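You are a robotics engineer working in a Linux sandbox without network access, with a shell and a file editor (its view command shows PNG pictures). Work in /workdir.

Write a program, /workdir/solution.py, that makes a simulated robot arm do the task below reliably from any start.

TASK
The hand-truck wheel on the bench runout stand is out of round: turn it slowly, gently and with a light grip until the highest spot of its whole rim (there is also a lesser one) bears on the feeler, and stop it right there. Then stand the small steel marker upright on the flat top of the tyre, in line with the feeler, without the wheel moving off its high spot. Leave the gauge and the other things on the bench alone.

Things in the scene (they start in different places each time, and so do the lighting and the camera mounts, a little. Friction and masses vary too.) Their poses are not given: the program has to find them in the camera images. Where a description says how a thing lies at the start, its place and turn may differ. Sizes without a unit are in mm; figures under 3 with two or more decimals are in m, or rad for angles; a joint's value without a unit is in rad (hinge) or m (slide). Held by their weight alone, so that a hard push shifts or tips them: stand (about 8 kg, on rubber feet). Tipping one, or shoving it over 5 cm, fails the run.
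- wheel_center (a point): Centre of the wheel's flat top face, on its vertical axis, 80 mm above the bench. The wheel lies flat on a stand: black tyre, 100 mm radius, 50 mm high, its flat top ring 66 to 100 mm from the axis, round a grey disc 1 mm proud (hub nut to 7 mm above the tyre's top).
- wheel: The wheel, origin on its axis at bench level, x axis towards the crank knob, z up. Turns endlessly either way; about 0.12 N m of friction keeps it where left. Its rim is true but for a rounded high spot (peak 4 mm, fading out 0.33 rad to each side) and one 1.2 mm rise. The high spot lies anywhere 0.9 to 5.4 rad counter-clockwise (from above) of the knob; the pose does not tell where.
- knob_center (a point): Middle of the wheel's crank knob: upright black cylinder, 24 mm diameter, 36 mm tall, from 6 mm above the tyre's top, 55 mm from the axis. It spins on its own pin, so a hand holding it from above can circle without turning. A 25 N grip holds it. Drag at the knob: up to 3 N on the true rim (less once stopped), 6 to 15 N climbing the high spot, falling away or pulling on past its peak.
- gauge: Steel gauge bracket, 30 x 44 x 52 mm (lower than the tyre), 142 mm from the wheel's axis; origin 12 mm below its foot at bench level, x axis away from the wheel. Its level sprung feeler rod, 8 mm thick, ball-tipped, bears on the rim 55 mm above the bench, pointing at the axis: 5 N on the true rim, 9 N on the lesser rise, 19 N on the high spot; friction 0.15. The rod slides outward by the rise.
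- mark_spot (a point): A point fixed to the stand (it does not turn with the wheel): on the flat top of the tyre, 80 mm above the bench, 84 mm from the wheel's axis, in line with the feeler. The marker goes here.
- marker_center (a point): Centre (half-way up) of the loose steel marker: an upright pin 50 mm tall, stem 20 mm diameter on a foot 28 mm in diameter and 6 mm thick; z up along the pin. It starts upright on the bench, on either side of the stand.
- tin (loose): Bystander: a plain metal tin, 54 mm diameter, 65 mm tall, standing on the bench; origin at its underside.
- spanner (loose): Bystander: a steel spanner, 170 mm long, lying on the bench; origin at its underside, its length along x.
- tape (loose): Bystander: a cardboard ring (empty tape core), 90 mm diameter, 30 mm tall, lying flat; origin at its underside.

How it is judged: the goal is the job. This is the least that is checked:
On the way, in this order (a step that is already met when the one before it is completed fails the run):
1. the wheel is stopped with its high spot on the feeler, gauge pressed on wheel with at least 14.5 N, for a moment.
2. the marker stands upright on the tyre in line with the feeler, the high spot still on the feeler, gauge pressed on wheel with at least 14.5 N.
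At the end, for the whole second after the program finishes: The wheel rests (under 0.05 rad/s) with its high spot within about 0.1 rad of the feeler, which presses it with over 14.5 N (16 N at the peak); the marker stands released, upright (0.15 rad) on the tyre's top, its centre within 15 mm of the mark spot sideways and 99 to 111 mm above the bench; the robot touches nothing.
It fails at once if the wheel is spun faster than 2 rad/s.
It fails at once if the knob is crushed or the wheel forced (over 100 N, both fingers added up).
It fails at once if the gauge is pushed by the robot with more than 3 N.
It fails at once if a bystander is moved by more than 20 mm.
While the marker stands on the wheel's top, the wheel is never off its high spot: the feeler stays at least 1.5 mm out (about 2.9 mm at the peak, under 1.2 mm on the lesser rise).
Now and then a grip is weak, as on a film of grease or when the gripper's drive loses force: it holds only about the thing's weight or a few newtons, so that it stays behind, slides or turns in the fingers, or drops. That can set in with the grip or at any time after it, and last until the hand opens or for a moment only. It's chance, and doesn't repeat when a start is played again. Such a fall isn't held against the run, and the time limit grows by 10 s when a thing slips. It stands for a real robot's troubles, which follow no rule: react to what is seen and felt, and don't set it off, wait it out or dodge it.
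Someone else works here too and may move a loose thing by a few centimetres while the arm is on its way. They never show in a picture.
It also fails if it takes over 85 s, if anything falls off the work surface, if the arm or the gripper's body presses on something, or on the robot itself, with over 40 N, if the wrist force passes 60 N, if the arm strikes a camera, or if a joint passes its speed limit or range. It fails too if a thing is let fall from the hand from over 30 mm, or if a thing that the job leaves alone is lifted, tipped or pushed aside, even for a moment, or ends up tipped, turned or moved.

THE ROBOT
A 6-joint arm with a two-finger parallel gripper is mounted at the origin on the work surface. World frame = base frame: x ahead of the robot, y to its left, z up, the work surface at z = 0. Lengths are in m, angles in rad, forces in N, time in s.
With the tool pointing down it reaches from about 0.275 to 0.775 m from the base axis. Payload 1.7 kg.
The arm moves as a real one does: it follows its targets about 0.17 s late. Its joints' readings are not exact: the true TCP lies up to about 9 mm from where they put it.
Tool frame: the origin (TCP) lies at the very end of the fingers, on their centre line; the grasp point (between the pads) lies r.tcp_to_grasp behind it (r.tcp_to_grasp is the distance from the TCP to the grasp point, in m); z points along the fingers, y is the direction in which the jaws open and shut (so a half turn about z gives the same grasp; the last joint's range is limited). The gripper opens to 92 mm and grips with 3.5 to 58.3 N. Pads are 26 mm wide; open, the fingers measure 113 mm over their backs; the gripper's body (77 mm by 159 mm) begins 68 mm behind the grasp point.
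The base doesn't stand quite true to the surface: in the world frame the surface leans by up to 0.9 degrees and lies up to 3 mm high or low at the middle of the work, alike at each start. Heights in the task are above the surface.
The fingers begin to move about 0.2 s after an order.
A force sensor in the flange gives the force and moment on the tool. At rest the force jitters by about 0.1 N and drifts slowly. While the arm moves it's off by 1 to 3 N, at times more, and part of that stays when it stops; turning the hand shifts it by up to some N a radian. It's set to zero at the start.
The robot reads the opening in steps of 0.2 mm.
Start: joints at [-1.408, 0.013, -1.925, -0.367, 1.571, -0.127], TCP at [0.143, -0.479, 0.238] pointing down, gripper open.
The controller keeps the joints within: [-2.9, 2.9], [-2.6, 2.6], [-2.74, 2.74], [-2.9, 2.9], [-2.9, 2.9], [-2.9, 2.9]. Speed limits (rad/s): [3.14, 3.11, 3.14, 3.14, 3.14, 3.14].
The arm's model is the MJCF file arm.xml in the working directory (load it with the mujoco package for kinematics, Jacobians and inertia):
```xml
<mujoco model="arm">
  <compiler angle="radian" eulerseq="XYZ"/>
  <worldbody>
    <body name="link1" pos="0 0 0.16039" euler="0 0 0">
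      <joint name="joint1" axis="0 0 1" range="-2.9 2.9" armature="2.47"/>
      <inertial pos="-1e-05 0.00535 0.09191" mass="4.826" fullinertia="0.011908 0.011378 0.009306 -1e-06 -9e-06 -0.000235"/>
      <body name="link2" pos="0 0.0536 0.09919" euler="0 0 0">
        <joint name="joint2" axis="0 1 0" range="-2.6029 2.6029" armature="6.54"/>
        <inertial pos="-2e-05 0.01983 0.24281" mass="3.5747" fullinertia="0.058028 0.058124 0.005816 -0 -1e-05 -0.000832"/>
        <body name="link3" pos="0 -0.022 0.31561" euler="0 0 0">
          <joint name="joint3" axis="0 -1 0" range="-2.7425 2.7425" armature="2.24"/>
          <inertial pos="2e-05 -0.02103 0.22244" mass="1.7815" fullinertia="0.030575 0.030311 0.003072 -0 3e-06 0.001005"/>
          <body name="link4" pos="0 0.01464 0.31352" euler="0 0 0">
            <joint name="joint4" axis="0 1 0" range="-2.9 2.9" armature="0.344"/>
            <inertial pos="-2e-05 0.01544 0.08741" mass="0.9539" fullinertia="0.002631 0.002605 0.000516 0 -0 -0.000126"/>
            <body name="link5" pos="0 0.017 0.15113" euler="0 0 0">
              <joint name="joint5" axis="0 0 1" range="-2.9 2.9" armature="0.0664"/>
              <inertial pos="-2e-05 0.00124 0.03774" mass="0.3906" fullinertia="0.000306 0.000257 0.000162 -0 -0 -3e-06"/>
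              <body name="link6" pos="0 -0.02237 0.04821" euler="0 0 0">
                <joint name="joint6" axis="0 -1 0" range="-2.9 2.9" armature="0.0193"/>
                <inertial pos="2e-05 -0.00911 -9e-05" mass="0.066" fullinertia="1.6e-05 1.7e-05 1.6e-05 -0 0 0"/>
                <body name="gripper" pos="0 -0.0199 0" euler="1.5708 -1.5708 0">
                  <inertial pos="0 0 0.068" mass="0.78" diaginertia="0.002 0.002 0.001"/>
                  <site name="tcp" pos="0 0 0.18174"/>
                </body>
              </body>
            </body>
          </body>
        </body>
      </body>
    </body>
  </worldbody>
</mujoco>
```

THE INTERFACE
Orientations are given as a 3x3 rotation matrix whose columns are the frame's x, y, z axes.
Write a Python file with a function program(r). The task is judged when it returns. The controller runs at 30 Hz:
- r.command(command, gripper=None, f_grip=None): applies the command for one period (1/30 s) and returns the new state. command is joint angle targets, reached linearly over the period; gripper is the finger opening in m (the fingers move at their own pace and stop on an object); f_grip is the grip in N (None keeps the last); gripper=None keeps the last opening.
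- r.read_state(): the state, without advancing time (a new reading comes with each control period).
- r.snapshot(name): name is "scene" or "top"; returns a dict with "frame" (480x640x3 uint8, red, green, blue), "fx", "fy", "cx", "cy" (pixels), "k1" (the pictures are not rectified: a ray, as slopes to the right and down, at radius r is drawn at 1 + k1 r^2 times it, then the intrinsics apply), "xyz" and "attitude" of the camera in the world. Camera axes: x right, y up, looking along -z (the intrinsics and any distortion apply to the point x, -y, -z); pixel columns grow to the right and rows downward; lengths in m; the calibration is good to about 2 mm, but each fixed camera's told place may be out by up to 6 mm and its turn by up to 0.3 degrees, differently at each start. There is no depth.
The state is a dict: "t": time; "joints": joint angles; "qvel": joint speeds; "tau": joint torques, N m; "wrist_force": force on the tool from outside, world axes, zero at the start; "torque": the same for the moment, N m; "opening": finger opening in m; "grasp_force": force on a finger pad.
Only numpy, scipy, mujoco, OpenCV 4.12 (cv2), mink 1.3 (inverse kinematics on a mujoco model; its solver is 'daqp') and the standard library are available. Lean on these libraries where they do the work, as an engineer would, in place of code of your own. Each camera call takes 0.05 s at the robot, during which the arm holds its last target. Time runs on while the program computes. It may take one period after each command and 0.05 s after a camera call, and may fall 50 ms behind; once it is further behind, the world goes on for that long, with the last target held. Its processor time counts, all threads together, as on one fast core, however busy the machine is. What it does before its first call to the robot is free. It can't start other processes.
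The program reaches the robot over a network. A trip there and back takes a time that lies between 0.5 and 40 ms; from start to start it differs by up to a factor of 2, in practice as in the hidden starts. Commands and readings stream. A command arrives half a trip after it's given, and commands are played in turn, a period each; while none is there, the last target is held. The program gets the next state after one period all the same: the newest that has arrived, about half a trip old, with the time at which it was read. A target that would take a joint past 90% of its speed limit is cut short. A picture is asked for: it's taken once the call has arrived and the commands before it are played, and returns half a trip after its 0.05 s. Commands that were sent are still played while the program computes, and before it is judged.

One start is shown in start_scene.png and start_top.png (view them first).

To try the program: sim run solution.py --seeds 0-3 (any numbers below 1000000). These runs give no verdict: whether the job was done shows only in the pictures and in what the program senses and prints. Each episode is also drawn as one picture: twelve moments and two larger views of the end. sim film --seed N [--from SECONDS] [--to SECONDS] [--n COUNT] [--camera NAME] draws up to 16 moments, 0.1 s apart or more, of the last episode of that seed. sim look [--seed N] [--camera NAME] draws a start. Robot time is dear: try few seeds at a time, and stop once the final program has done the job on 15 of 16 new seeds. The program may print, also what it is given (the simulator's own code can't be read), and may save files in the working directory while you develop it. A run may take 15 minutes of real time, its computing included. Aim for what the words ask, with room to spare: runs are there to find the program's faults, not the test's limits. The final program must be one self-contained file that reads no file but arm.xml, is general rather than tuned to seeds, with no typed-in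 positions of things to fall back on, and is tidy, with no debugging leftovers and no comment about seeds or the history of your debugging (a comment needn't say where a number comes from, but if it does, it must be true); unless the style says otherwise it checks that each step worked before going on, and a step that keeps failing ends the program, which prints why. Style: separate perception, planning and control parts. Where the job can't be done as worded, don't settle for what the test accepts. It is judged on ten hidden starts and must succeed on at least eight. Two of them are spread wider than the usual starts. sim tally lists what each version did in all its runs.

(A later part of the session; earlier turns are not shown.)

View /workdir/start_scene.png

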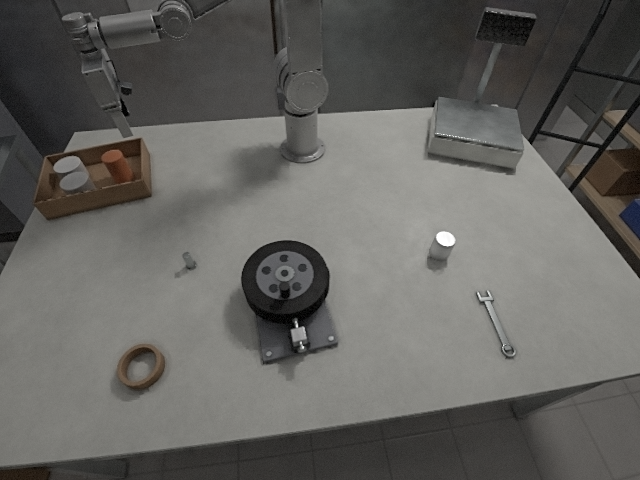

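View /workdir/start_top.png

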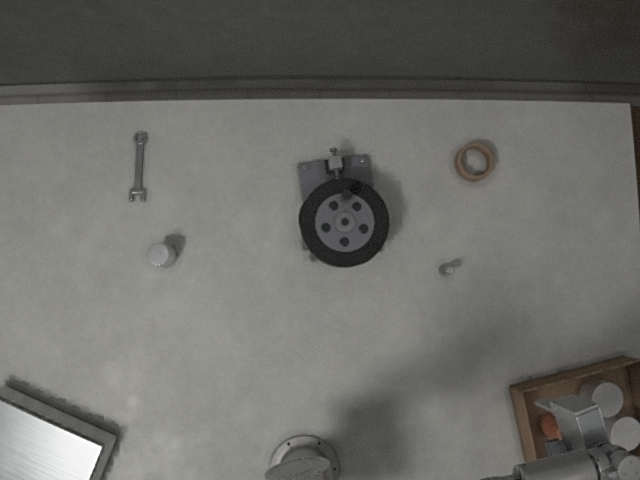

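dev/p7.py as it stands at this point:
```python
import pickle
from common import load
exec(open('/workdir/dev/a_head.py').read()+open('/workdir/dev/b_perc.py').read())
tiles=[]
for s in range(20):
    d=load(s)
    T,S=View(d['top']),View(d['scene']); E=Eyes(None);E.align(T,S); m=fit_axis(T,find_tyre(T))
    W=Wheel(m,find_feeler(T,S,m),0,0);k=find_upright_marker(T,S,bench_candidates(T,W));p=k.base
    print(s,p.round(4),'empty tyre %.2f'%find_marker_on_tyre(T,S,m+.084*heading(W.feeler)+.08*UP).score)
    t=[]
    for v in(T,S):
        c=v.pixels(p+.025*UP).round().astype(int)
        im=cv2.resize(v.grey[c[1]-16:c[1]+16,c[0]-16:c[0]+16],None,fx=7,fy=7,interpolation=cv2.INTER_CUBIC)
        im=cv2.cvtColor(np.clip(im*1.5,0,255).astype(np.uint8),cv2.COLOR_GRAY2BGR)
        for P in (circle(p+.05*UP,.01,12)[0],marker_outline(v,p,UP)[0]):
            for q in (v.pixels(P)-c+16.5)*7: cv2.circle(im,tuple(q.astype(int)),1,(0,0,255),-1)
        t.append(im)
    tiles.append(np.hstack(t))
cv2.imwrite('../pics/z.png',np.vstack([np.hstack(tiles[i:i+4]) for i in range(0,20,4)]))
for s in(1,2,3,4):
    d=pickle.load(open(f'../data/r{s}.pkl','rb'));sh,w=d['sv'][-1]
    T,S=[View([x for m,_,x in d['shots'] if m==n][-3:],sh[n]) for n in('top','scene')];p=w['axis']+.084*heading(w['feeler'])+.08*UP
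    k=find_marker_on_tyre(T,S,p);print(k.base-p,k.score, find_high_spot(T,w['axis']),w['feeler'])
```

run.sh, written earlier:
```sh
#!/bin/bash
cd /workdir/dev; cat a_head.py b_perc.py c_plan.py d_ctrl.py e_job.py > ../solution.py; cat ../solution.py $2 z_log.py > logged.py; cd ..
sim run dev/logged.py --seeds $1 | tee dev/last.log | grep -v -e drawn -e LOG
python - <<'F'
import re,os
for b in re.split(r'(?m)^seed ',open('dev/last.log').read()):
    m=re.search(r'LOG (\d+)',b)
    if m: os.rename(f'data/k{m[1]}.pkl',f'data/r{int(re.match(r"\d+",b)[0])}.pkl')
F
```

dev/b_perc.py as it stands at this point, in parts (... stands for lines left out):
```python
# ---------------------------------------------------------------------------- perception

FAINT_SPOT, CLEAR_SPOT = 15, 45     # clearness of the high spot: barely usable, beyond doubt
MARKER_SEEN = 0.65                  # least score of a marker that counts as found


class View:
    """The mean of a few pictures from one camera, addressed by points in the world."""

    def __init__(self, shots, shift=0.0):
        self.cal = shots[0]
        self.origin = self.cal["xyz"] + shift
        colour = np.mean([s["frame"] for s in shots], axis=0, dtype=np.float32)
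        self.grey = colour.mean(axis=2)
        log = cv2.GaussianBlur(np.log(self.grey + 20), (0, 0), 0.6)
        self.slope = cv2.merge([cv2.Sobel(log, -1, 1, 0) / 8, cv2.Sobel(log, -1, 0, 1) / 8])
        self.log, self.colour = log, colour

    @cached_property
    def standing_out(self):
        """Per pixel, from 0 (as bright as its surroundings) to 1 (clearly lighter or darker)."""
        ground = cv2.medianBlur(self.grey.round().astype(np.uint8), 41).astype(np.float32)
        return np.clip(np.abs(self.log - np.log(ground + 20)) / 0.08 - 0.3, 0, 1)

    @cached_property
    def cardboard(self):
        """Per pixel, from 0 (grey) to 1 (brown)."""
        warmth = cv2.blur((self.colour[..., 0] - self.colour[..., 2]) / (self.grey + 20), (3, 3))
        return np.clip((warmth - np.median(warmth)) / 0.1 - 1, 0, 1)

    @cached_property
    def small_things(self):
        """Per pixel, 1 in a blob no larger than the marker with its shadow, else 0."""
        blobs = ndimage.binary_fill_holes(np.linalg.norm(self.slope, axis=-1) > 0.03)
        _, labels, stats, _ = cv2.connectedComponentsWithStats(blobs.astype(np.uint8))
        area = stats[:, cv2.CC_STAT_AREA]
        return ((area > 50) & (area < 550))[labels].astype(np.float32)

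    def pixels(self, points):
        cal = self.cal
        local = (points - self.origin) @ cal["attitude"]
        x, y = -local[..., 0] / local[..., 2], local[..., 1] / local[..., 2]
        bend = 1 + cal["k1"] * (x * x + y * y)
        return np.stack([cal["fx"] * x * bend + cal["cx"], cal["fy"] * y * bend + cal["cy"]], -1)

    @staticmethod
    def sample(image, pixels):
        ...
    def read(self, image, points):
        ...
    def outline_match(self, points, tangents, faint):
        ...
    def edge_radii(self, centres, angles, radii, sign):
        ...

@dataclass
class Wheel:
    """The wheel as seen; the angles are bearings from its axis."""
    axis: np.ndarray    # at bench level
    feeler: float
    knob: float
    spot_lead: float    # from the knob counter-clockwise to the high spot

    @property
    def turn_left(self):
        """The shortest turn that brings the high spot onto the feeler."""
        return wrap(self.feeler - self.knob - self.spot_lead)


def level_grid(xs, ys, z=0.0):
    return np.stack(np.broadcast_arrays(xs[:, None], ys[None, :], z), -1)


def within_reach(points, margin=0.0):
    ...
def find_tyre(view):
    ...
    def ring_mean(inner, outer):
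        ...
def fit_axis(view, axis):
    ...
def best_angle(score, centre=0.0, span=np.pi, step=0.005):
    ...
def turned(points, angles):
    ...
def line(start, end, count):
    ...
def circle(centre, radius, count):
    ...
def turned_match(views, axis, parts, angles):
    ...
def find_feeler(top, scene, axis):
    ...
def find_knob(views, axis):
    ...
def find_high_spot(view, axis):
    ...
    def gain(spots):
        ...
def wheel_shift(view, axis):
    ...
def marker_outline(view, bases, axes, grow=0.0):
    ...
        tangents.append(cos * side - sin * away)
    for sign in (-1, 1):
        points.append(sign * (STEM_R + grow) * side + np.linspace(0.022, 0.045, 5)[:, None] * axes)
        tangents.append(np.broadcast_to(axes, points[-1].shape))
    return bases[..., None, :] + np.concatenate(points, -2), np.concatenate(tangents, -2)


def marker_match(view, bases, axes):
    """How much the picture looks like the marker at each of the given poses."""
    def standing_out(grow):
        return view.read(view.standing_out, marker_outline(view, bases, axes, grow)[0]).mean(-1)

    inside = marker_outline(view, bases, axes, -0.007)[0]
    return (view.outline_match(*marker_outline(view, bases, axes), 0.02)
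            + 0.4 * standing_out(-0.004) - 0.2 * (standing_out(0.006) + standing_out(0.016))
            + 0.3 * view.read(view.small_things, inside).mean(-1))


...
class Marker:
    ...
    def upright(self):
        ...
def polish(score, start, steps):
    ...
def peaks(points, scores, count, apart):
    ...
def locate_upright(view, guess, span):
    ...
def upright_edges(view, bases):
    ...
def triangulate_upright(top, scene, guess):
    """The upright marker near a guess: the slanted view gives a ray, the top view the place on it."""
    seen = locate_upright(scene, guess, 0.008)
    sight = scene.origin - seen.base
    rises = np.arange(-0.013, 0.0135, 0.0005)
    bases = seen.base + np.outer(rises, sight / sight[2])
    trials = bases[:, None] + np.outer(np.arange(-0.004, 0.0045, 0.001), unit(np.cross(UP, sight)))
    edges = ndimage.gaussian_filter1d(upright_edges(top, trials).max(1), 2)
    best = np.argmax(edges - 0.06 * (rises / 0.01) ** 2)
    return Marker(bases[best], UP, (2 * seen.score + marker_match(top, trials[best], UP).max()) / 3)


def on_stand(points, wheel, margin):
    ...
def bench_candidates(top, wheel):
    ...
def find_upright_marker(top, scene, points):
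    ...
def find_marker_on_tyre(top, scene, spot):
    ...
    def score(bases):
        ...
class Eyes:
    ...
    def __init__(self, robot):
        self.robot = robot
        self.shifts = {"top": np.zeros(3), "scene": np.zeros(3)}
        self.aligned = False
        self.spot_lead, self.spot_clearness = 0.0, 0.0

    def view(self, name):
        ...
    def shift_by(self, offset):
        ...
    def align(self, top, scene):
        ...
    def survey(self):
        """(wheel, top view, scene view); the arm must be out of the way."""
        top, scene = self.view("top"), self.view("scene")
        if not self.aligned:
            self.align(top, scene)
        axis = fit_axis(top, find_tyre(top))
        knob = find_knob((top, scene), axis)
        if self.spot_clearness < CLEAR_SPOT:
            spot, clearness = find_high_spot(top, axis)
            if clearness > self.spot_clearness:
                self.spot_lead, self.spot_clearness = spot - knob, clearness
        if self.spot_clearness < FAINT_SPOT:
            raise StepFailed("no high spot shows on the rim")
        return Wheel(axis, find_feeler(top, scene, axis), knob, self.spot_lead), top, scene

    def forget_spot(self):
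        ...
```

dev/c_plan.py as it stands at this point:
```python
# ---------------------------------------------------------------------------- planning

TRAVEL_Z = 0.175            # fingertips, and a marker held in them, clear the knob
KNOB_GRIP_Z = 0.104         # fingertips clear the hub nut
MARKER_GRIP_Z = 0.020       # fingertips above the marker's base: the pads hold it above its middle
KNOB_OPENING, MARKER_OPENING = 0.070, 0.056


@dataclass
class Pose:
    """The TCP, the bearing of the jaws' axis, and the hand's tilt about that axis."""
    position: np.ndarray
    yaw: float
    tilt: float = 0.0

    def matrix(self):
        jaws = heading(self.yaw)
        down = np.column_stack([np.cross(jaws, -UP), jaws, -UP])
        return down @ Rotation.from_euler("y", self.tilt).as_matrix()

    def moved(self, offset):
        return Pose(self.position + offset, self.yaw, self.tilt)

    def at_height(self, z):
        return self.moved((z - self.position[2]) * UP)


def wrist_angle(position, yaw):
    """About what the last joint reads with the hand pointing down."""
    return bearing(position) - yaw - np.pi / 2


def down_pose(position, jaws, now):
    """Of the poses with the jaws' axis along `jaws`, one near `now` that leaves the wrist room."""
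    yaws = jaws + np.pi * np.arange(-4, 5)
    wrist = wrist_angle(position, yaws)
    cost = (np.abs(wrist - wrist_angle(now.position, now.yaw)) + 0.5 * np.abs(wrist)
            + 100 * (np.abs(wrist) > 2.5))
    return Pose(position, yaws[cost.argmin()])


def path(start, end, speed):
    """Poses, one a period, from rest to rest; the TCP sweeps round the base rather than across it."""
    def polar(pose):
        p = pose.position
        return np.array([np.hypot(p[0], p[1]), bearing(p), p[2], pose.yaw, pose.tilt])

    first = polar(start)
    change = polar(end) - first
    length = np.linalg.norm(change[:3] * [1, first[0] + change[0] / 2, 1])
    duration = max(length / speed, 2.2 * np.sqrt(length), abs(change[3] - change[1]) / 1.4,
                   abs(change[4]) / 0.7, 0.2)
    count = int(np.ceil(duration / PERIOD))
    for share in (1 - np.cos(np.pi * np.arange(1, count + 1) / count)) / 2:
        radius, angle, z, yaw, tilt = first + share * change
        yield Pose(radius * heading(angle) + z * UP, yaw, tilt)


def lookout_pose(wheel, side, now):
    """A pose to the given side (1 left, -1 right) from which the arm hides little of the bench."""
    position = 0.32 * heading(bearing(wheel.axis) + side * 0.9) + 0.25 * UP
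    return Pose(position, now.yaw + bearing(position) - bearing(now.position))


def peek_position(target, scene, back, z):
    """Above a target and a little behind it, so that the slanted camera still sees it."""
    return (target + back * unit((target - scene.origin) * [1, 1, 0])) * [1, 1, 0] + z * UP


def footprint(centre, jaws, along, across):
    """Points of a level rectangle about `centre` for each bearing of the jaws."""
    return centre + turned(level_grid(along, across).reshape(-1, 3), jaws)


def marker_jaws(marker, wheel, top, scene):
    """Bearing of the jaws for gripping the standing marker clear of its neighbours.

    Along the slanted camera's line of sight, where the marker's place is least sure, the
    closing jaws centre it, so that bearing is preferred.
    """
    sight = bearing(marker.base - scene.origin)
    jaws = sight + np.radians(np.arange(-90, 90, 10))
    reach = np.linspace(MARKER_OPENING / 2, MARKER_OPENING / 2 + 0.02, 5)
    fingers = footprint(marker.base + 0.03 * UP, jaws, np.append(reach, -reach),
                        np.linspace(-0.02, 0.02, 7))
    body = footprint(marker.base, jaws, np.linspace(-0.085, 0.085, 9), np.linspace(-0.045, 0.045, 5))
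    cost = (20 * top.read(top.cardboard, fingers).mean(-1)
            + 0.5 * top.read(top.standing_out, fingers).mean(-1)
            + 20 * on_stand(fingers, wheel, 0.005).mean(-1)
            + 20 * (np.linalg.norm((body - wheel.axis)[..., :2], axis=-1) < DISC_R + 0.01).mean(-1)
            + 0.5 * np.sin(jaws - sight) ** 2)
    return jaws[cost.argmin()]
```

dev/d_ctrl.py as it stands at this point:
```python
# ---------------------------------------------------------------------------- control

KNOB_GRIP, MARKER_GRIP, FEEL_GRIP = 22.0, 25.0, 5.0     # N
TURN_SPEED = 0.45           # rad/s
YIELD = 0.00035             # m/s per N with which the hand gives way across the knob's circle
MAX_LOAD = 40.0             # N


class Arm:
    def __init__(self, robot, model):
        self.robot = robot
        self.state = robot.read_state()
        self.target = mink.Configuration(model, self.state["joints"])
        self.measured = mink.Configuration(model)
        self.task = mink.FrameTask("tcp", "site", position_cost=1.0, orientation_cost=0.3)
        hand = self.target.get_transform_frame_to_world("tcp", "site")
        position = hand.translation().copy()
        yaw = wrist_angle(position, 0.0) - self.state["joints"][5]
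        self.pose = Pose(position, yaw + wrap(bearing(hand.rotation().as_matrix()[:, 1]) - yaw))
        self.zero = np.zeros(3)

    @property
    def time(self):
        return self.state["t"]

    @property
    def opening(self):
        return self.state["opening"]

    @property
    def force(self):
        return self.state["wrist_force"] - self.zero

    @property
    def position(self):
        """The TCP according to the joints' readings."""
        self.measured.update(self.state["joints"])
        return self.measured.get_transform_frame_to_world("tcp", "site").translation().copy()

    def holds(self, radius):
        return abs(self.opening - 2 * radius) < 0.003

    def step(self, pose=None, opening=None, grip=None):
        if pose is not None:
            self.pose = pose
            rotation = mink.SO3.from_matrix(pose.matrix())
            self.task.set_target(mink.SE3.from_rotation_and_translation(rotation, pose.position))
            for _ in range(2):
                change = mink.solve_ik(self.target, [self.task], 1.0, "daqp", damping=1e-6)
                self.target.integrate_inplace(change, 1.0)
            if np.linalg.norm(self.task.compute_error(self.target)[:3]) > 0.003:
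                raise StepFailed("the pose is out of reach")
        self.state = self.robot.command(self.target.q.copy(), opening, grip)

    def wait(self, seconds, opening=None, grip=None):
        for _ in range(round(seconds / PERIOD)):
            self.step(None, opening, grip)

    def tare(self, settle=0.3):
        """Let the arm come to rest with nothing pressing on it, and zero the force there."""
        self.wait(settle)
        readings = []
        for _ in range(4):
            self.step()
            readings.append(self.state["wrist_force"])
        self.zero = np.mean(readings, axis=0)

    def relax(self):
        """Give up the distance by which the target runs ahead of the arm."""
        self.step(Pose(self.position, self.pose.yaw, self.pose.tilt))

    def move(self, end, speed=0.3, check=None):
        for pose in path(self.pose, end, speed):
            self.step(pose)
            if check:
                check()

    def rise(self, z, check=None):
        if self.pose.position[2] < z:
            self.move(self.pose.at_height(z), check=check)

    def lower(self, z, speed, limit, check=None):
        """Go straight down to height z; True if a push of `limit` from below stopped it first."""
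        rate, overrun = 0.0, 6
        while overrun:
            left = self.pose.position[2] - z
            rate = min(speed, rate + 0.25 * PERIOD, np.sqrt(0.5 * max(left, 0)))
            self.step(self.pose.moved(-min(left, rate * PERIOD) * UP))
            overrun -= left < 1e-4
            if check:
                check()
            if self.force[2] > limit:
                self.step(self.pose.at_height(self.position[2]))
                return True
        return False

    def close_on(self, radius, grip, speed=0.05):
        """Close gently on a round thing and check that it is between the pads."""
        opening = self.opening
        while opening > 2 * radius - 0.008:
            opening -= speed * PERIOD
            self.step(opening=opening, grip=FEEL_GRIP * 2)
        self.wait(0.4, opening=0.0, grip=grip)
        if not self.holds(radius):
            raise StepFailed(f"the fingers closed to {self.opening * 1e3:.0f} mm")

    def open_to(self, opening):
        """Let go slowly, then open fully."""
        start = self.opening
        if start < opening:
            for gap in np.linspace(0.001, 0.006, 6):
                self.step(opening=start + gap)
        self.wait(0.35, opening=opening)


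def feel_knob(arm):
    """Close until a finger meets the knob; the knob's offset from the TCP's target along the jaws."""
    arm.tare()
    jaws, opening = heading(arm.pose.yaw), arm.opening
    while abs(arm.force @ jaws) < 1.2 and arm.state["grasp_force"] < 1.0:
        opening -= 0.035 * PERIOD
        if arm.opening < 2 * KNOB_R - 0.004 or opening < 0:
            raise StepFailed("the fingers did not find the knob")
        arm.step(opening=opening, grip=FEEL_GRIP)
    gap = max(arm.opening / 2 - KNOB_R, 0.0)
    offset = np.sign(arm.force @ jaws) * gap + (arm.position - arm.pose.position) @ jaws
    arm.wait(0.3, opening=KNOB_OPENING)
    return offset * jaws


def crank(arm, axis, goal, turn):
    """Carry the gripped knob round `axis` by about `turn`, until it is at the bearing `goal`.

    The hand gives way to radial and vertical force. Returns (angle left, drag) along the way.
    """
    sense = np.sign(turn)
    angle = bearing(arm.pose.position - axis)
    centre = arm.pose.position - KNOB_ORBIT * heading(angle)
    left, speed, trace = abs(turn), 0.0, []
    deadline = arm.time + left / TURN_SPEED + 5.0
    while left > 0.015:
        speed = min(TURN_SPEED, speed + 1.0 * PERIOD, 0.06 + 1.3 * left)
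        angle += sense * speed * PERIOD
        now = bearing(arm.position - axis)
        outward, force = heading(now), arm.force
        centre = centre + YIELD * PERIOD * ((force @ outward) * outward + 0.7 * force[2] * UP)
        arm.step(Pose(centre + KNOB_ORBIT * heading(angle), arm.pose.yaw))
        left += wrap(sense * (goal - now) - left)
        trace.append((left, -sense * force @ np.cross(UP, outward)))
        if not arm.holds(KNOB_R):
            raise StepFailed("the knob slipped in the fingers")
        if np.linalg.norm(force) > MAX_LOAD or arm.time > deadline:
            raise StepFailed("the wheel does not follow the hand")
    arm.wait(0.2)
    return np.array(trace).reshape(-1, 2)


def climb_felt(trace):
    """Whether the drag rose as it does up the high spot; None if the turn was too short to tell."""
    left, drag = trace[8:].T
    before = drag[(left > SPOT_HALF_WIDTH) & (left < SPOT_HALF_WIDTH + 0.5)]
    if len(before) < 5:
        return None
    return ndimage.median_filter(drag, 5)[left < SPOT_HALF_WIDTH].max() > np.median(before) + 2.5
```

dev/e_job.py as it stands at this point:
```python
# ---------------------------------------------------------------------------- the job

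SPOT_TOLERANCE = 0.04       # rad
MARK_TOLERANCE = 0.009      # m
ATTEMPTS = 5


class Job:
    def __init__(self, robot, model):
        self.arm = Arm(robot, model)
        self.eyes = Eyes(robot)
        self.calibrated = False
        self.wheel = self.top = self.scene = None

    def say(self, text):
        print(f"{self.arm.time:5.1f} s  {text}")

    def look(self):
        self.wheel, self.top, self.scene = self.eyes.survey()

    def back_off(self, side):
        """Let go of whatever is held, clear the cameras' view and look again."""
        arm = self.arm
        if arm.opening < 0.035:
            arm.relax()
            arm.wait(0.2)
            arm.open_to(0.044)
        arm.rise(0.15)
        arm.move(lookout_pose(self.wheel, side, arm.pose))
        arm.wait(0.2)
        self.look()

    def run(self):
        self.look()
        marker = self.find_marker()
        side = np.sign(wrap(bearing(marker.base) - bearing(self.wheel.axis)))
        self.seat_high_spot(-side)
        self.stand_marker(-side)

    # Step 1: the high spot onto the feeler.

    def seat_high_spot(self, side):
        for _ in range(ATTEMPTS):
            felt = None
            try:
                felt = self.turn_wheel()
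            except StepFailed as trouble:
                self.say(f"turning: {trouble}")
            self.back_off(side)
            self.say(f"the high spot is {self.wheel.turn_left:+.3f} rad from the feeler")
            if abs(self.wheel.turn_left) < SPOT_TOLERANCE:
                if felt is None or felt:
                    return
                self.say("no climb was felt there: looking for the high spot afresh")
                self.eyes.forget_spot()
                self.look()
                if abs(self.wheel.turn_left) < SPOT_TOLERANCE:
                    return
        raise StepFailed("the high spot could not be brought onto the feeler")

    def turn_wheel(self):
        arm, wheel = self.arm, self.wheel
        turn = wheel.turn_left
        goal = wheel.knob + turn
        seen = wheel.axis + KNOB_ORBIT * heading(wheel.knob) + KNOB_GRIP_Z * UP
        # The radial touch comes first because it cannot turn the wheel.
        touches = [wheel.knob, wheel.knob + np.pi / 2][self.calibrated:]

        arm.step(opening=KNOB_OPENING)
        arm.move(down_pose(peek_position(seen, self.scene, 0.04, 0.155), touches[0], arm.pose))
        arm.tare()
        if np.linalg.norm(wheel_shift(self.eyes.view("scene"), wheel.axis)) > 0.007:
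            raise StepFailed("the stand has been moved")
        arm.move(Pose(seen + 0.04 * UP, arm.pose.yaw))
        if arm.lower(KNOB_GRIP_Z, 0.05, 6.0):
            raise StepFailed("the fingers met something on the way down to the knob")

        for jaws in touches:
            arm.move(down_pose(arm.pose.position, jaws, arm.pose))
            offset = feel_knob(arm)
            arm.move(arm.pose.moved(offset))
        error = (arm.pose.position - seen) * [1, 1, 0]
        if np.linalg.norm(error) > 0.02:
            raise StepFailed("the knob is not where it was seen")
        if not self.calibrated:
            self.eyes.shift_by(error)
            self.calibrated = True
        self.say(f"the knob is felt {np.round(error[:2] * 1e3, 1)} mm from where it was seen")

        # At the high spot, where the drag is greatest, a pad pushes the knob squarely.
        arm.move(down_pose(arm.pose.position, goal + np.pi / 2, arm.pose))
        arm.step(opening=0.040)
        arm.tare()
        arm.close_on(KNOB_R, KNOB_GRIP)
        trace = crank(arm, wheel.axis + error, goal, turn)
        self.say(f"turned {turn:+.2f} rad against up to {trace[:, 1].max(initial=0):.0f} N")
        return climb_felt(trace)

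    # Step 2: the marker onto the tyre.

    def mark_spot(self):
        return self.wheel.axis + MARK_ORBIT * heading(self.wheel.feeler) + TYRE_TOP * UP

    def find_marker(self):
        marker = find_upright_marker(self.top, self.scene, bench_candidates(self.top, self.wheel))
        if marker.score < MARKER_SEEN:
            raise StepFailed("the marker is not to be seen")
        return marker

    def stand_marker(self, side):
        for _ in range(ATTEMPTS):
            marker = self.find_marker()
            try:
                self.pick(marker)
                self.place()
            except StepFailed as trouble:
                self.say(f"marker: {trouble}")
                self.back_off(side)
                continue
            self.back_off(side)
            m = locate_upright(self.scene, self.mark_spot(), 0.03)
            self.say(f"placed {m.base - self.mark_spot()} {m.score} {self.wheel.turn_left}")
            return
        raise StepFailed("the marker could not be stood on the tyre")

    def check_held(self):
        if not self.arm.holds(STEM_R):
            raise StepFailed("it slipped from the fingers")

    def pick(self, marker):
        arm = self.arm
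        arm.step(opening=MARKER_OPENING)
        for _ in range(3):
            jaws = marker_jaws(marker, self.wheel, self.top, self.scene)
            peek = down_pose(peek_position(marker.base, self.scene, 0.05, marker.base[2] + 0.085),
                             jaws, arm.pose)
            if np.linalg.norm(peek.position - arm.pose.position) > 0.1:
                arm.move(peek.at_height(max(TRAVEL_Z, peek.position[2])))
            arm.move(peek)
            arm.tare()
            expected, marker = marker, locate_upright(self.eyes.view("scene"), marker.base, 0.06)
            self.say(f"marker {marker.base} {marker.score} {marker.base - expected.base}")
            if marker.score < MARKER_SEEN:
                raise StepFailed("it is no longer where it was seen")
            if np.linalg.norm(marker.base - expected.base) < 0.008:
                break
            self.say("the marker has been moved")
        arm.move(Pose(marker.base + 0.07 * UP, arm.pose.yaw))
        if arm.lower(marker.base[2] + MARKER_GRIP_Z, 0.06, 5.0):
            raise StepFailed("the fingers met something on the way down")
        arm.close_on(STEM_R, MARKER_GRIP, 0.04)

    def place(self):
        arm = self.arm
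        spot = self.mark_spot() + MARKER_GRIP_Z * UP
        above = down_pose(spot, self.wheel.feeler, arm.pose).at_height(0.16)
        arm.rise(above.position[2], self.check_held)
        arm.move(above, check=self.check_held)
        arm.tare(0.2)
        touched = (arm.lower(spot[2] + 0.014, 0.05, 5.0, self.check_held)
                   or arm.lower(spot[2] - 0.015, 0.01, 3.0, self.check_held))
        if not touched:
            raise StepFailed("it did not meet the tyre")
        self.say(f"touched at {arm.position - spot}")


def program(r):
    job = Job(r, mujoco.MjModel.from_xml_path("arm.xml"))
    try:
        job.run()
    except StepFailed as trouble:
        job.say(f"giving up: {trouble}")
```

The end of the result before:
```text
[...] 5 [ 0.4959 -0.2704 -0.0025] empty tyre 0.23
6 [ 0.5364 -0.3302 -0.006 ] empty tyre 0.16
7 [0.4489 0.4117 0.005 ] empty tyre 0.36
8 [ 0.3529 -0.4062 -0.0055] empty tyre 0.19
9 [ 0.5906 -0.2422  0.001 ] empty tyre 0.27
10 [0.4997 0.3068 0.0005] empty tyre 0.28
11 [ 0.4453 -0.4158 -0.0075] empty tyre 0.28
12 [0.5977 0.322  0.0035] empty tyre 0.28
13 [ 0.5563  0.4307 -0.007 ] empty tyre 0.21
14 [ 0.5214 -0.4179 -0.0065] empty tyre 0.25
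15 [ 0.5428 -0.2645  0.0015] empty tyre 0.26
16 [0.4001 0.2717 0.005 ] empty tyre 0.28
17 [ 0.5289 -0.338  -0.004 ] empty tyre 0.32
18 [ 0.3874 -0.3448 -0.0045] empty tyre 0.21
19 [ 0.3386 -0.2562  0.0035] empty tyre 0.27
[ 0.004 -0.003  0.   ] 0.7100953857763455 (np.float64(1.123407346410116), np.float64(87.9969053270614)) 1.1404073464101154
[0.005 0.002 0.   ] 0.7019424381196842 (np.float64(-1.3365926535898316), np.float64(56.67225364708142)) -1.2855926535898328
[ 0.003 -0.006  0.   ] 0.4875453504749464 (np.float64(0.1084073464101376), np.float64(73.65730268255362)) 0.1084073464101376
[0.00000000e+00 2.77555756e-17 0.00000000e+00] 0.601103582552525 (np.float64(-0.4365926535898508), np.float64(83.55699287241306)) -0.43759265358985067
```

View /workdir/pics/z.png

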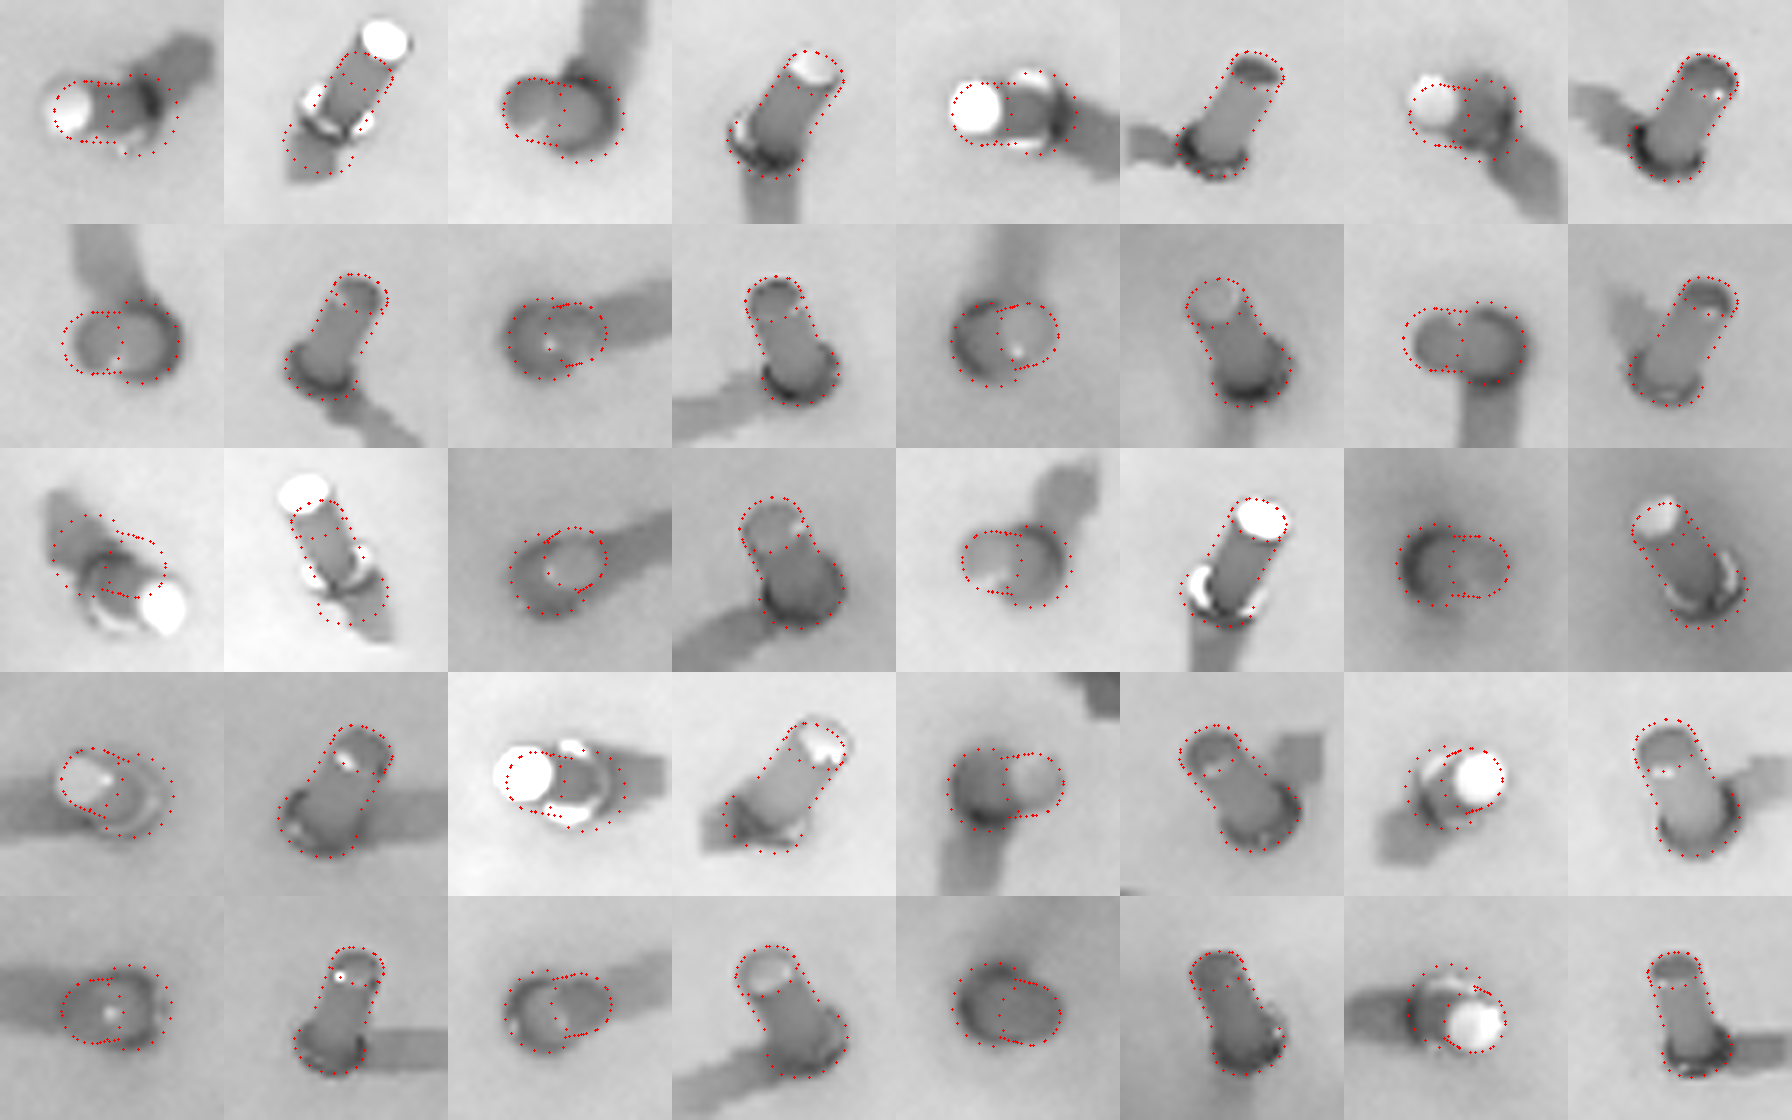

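```bash
cd /workdir/dev; python - <<'E'
s=open('b_perc.py').read()
a=s.index('    @cached_property\n    def standing_out');b=s.index('    @cached_property\n    def cardboard')
s=s[:a]+'''    @cached_property
    def contrast(self):
        """Per pixel, the log of its brightness over that of its surroundings."""
        ground = cv2.medianBlur(self.grey.round().astype(np.uint8), 41).astype(np.float32)
        return self.log - np.log(ground + 20)

    @cached_property
    def standing_out(self):
        """Per pixel, from 0 (like its surroundings) to 1 (clearly lighter or darker)."""
        return np.clip(np.abs(self.contrast) / 0.08 - 0.3, 0, 1)

    @cached_property
    def glint(self):
        """Per pixel, from 0 to 1 (far too bright to be the bench or a shadow)."""
        return np.clip(self.contrast / 0.15 - 0.4, 0, 1)

'''+s[b:]
s=s.replace('''def marker_match(''','''def glint_match(view, bases, axes):
    """Highlights belong on the marker's end face, not just outside its outline."""
    face = (bases + MARKER_TOP * axes)[..., None, :] + circle(0, STEM_R / 2, 6)[0]
    outside = marker_outline(view, bases, axes, 0.004)[0]
    return 0.3 * view.read(view.glint, face).mean(-1) - view.read(view.glint, outside).mean(-1)


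def marker_match(''').replace('''            + 0.3 * view.read(view.small_things, inside).mean(-1))''','''            + 0.3 * view.read(view.small_things, inside).mean(-1) + glint_match(view, bases, axes))''')
s=s.replace('''    edges = ndimage.gaussian_filter1d(upright_edges(top, trials).max(1), 2)
''','''    edges = (upright_edges(top, trials) + glint_match(top, trials, UP)).max(1)
''').replace('np.argmax(edges - 0.06','np.argmax(ndimage.gaussian_filter1d(edges, 2) - 0.06')
s=s.replace('''    spot_lead: float    # from the knob counter-clockwise to the high spot

    @property
    def turn_left(self):
        """The shortest turn that brings the high spot onto the feeler."""
        return wrap(self.feeler - self.knob - self.spot_lead)
''','''
    @property
    def knob_place(self):
        return self.axis + KNOB_ORBIT * heading(self.knob)

    @property
    def mark_spot(self):
        return self.axis + MARK_ORBIT * heading(self.feeler) + TYRE_TOP * UP


class HighSpot:
    """Pools the sightings of the high spot, and the climbs felt, as angles from the knob."""

    def __init__(self):
        self.votes = []

    def see(self, top, wheel):
        spot, clearness = find_high_spot(top, wheel.axis)
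        if clearness > FAINT_SPOT:
            self.votes.append((spot - wheel.knob, (clearness / CLEAR_SPOT) ** 2))

    def feel(self, wheel, turn_left):
        self.votes.append((wheel.feeler - wheel.knob - turn_left, 1.0))

    def forget(self):
        self.votes = []

    def turn_left(self, wheel):
        """The shortest turn that brings the high spot onto the feeler."""
        if not self.votes:
            raise StepFailed("no high spot shows on the rim")
        leads, weights = np.array(self.votes).T
        apart = wrap(leads - leads[:, None])
        support = weights * (np.abs(apart) < 0.15)
        best = support.sum(1).argmax()
        lead = leads[best] + np.average(apart[best], weights=support[best])
        return wrap(wheel.feeler - wheel.knob - lead)
''')
s=s.replace("15, 45     # clearness of the high spot: barely usable, beyond doubt","15, 85     # clearness of the high spot: barely usable, as a rule")
s=s.replace("        self.spot_lead, self.spot_clearness = 0.0, 0.0\n","")
a=s.index('        knob = find_knob((top, scene), axis)')
s=s[:a]+'''        return Wheel(axis, find_feeler(top, scene, axis), find_knob((top, scene), axis)), top, scene


'''
s=s.replace('''counts as found
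''','''counts as found
MARKER_STANDS = 0.40                # the same for its edges alone, on the wheel
''')
open('b_perc.py','w').write(s)

s=open('c_plan.py').read()
s=s.replace('MARKER_GRIP_Z = 0.020       # fingertips above the marker\'s base: the pads hold it above its middle','MARKER_GRIP_Z = 0.025       # fingertips above what the marker stands on')
s=s.replace('0.32 * heading(bearing(wheel.axis) + side * 0.9) + 0.25 * UP','0.30 * heading(bearing(wheel.axis) + side * 0.7) + 0.22 * UP')
open('c_plan.py','w').write(s)

s=open('d_ctrl.py').read()
s=s.replace('MAX_LOAD = 40.0','MAX_LOAD = 48.0')
a=s.index('def climb_felt')
s=s[:a]+'''def climb_travel(trace):
    """How far the wheel went on after the drag had risen by a quarter up the high spot.

    0 if the drag never rose; None if the turn began too near the spot to tell.
    """
    left, drag = trace[8:].T
    true_rim = (left > SPOT_HALF_WIDTH + 0.05) & (left < SPOT_HALF_WIDTH + 0.5)
    if true_rim.sum() < 5:
        return None
    rise = ndimage.median_filter(drag, 3) - np.median(drag[true_rim])
    rise[left > SPOT_HALF_WIDTH + 0.2] = 0
    if rise.max() < 2.5:
        return 0.0
    below = np.flatnonzero(rise[:rise.argmax()] < rise.max() / 4)
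    return left[below[-1]:below[-1] + 2].mean() - left[-1] if len(below) else None


'''
s=s.replace('''    arm.wait(0.2)
    return np.array(trace)''','''    return np.array(trace)''')
open('d_ctrl.py','w').write(s)

s=open('e_job.py').read()
s=s.replace('SPOT_TOLERANCE = 0.04       # rad','SPOT_TOLERANCE = 0.05       # rad\nCLIMB_TO_PEAK = 0.28        # rad from a quarter of the rise in drag to where the turn is stopped')
s=s.replace('''        self.calibrated = False
''','''        self.high_spot = HighSpot()
        self.calibrated = False
''',1)
a=s.index('    def seat_high_spot');b=s.index('        goal = wheel.knob + turn')
s=s[:a]+'''    def seat_high_spot(self, side):
        self.high_spot.see(self.top, self.wheel)
        for _ in range(ATTEMPTS):
            turn, travel = self.high_spot.turn_left(self.wheel), None
            try:
                travel = climb_travel(self.turn_wheel(turn))
            except StepFailed as trouble:
                self.say(f"turning: {trouble}")
            self.back_off(side)
            arrived = abs(self.high_spot.turn_left(self.wheel)) < 0.15
            if arrived and travel == 0:
                self.say("no climb was felt: looking for the high spot afresh")
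                self.high_spot.forget()
            elif arrived and travel:
                self.high_spot.feel(self.wheel, np.sign(turn) * (CLIMB_TO_PEAK - travel))
            self.high_spot.see(self.top, self.wheel)
            left = self.high_spot.turn_left(self.wheel)
            self.say(f"the high spot is {left:+.3f} rad from the feeler")
            print([(round(float(wrap(self.wheel.feeler-self.wheel.knob-l)),3),round(float(w),2)) for l,w in self.high_spot.votes])
            if abs(left) < SPOT_TOLERANCE:
                return
        raise StepFailed("the high spot could not be brought onto the feeler")

    def turn_wheel(self, turn):
        arm, wheel = self.arm, self.wheel
'''+s[b:]
s=s.replace('seen = wheel.axis + KNOB_ORBIT * heading(wheel.knob) + ','seen = wheel.knob_place + ').replace('return climb_felt(trace)','return trace')
a=s.index('    def mark_spot');b=s.index('    def find_marker');s=s[:a]+s[b:]
s=s.replace('self.mark_spot()','self.wheel.mark_spot').replace('m = locate_upright(self.scene, self.wheel.mark_spot, 0.03)','m = find_marker_on_tyre(self.top, self.scene, self.wheel.mark_spot)').replace('{self.wheel.turn_left}','{self.high_spot.turn_left(self.wheel)}')
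s=s.replace('marker.base[2] + 0.085','0.09').replace('Pose(marker.base + 0.07 * UP, arm.pose.yaw)','Pose(marker.base, arm.pose.yaw).at_height(0.075)').replace('marker.base[2] + MARKER_GRIP_Z','MARKER_GRIP_Z')
open('e_job.py','w').write(s)
E
sed -i 's/,0,0)/,0)/' p7.py p3.py; sed -i '/^for s in(1,2,3,4)/,$d' p7.py; python p7.py | head -20 | tr '\n' ';'; ./run.sh 5-12
```

View /workdir/pics/z.png

```text
0 [0.4697 0.4648 0.0125] empty tyre 0.27;1 [ 0.5337  0.3987 -0.0025] empty tyre 0.23;2 [0.4302 0.4296 0.0095] empty tyre 0.31;3 [ 0.5214  0.3346 -0.001 ] empty tyre 0.24;4 [0.4614 0.352  0.007 ] empty tyre 0.28;5 [ 0.4959 -0.2704 -0.0025] empty tyre 0.23;6 [ 0.5364 -0.3302 -0.006 ] empty tyre 0.16;7 [0.4489 0.4117 0.005 ] empty tyre 0.36;8 [ 0.3417 -0.4114 -0.004 ] empty tyre 0.19;9 [ 0.5906 -0.2422  0.001 ] empty tyre 0.27;10 [0.5    0.3067 0.001 ] empty tyre 0.28;11 [ 0.4451 -0.4155 -0.0065] empty tyre 0.28;12 [0.5976 0.3219 0.0035] empty tyre 0.28;13 [ 0.5563  0.4323 -0.004 ] empty tyre 0.21;14 [ 0.5214 -0.4179 -0.0065] empty tyre 0.25;15 [ 0.5428 -0.2645  0.0015] empty tyre 0.26;16 [0.4001 0.2717 0.005 ] empty tyre 0.28;17 [ 0.5289 -0.338  -0.004 ] empty tyre 0.32;18 [ 0.3874 -0.3448 -0.0045] empty tyre 0.21;19 [ 0.3386 -0.2562  0.0035] empty tyre 0.27;seed 5: ran (40.94 s, 1.87 s of it while the program computed)
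  peaks (forces smoothed over 0.04 s; joint_speed as a share of its limit): {'wrist_N': 21.9, 'joint_speed': 0.66}
  printed:
     11.9 s  the knob is felt [2.9 0.4] mm from where it was seen
     19.9 s  turned -2.23 rad against up to 21 N
     22.7 s  the high spot is +0.014 rad from the feeler
    [(-0.003, 1.17), (0.041, 1.0), (-0.001, 0.54)]
     27.2 s  marker [ 0.49901716 -0.26979869 -0.002     ] 1.4140149890417604 [-2.03125e-04 -3.90625e-05  0.00000e+00]
     35.9 s  touched at [2.62821624e-04 2.13752194e-05 7.54255072e-04]
     39.0 s  placed [0.001 0.002 0.   ] 0.5508757526292658 0.01385358862411401
seed 6: ran (40.91 s, 1.67 s of it while the program computed)
  peaks (forces smoothed over 0.04 s; joint_speed as a share of its limit): {'wrist_N': 19.95, 'joint_speed': 0.66}
  printed:
     12.0 s  the knob is felt [3.  0.3] mm from where it was seen
     19.9 s  turned +2.10 rad against up to 19 N
     22.8 s  the high spot is -0.006 rad from the feeler
    [(0.011, 1.01), (-0.03, 1.0), (0.004, 0.78)]
     27.0 s  marker [ 0.53972259 -0.32955791 -0.0065    ] 1.3686162302857428 [1.11022302e-16 5.55111512e-17 0.00000000e+00]
     35.7 s  touched at [ 0.00055713 -0.00012738  0.00052321]
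     38.9 s  placed [0.00000000e+00 2.77555756e-17 0.00000000e+00] 0.634103519270939 -0.0006465544381466515
seed 7: ran (41.37 s, 1.13 s of it while the program computed)
  peaks (forces smoothed over 0.04 s; joint_speed as a share of its limit): {'wrist_N': 22.35, 'joint_speed': 0.66}
  printed:
     11.9 s  the knob is felt [ 4.5 -0.3] mm from where it was seen
     19.3 s  turned +1.65 rad against up to 20 N
     22.4 s  the high spot is -0.010 rad from the feeler
    [(0.008, 0.59), (-0.025, 1.0), (-0.005, 0.99)]
     26.9 s  marker [0.4538551 0.4109855 0.0045   ] 1.2939065752290113 [ 0.00090625 -0.00046875  0.        ]
     36.5 s  touched at [ 3.27861060e-04 -5.24722338e-05 -5.15051143e-03]
     39.4 s  placed [0.002 0.001 0.   ] 0.5532403741834817 -0.004634914348115693
seed 8: ran (47.48 s, 1.42 s of it while the program computed)
  peaks (forces smoothed over 0.04 s; joint_speed as a share of its limit): {'wrist_N': 20.39, 'joint_speed': 0.66}; upsets: ['stand was moved 16 mm at 3.3 s']
  printed:
      4.3 s  turning: the stand has been moved
      6.0 s  the high spot is -2.970 rad from the feeler
    [(-2.982, 1.24), (-2.957, 1.24)]
     16.2 s  the knob is felt [0.2 3.5] mm from where it was seen
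     25.6 s  turned -2.97 rad against up to 21 N
     28.4 s  the high spot is -0.016 rad from the feeler
    [(-0.022, 1.24), (0.003, 1.24), (-0.01, 1.0), (-0.059, 0.46)]
     33.2 s  marker [ 0.3460233 -0.4058255 -0.004    ] 0.9718512654746038 [0.00440527 0.00230664 0.        ]
     42.6 s  touched at [ 3.69597240e-04 -3.87115215e-05  2.05675573e-03]
     45.5 s  placed [ 0.005 -0.006  0.   ] 0.5902006093426735 -0.017506502534237356
seed 9: ran (41.65 s, 1.43 s of it while the program computed)
  peaks (forces smoothed over 0.04 s; joint_speed as a share of its limit): {'wrist_N': 27.88, 'joint_speed': 0.66}; upsets: ['stand was moved 22 mm at 2.9 s']
  printed:
      3.9 s  turning: the stand has been moved
      5.8 s  the high spot is +1.069 rad from the feeler
    [(1.062, 1.16), (1.077, 1.0)]
     16.1 s  the knob is felt [ 2.2 -3.3] mm from where it was seen
     21.6 s  turned +1.07 rad against up to 25 N
     24.4 s  the high spot is -0.001 rad from the feeler
    [(-0.002, 1.16), (0.013, 1.0), (-0.037, 1.0), (0.02, 1.15)]
     28.5 s  marker [ 0.59303208 -0.24549576  0.001     ] 1.2988719856622921 [ 2.44140625e-05 -1.54296875e-04  0.00000000e+00]
     36.8 s  touched at [ 4.44330336e-04 -8.13931770e-05  4.28889050e-03]
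     39.8 s  placed [ 0.002 -0.002  0.   ] 0.6059188637022033 -0.0005923121790853969
seed 10: ran (39.83 s, 1.43 s of it while the program computed)
  peaks (forces smoothed over 0.04 s; joint_speed as a share of its limit): {'wrist_N': 25.8, 'joint_speed': 0.66}
  printed:
     11.3 s  the knob is felt [ 3.8 -4.5] mm from where it was seen
     18.3 s  turned -1.53 rad against up to 25 N
     21.0 s  the high spot is -0.005 rad from the feeler
    [(-0.007, 0.94), (0.007, 1.0), (-0.015, 0.93)]
     25.6 s  marker [0.50781143 0.30006414 0.001     ] 0.9583431678822324 [ 0.00415625 -0.00204687  0.        ]
     35.0 s  touched at [ 2.89029677e-04 -7.28373714e-05 -3.94095388e-03]
     37.9 s  placed [0.003 0.003 0.   ] 0.5439080630263177 -0.004792919470223644
seed 11: ran (40.12 s, 1.12 s of it while the program computed)
  peaks (forces smoothed over 0.04 s; joint_speed as a share of its limit): {'wrist_N': 22.31, 'joint_speed': 0.66}
  printed:
     11.3 s  the knob is felt [6.9 0.7] mm from where it was seen
     18.4 s  turned +1.50 rad against up to 21 N
     21.6 s  the high spot is +0.010 rad from the feeler
    [(0.0, 0.9), (0.027, 1.0), (-0.003, 0.64)]
     26.2 s  marker [ 0.45104084 -0.41299808 -0.003     ] 1.2980735167197661 [-2.1484375e-04  7.8125000e-06  0.0000000e+00]
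     34.9 s  touched at [ 0.00024614 -0.00012012  0.0001399 ]
     38.2 s  placed [0.003 0.002 0.   ] 0.6999197645016386 0.009842280512930124
seed 12: ran (40.3 s, 1.05 s of it while the program computed)
  peaks (forces smoothed over 0.04 s; joint_speed as a share of its limit): {'wrist_N': 25.9, 'joint_speed': 0.66}
  printed:
     11.4 s  the knob is felt [ 0.7 -2.1] mm from where it was seen
     19.0 s  turned -1.81 rad against up to 28 N
     21.7 s  the high spot is +0.011 rad from the feeler
    [(-0.001, 1.05), (0.034, 1.0), (0.001, 1.1)]
     26.4 s  marker [0.59810451 0.32013319 0.0025    ] 1.1564992456741412 [-0.00014844  0.00025781  0.        ]
     35.6 s  touched at [ 3.75365988e-04 -6.56479239e-05 -3.53432609e-03]
     38.5 s  placed [0.004 0.005 0.   ] 0.568531354146573 0.01106321897704543
8 run
```

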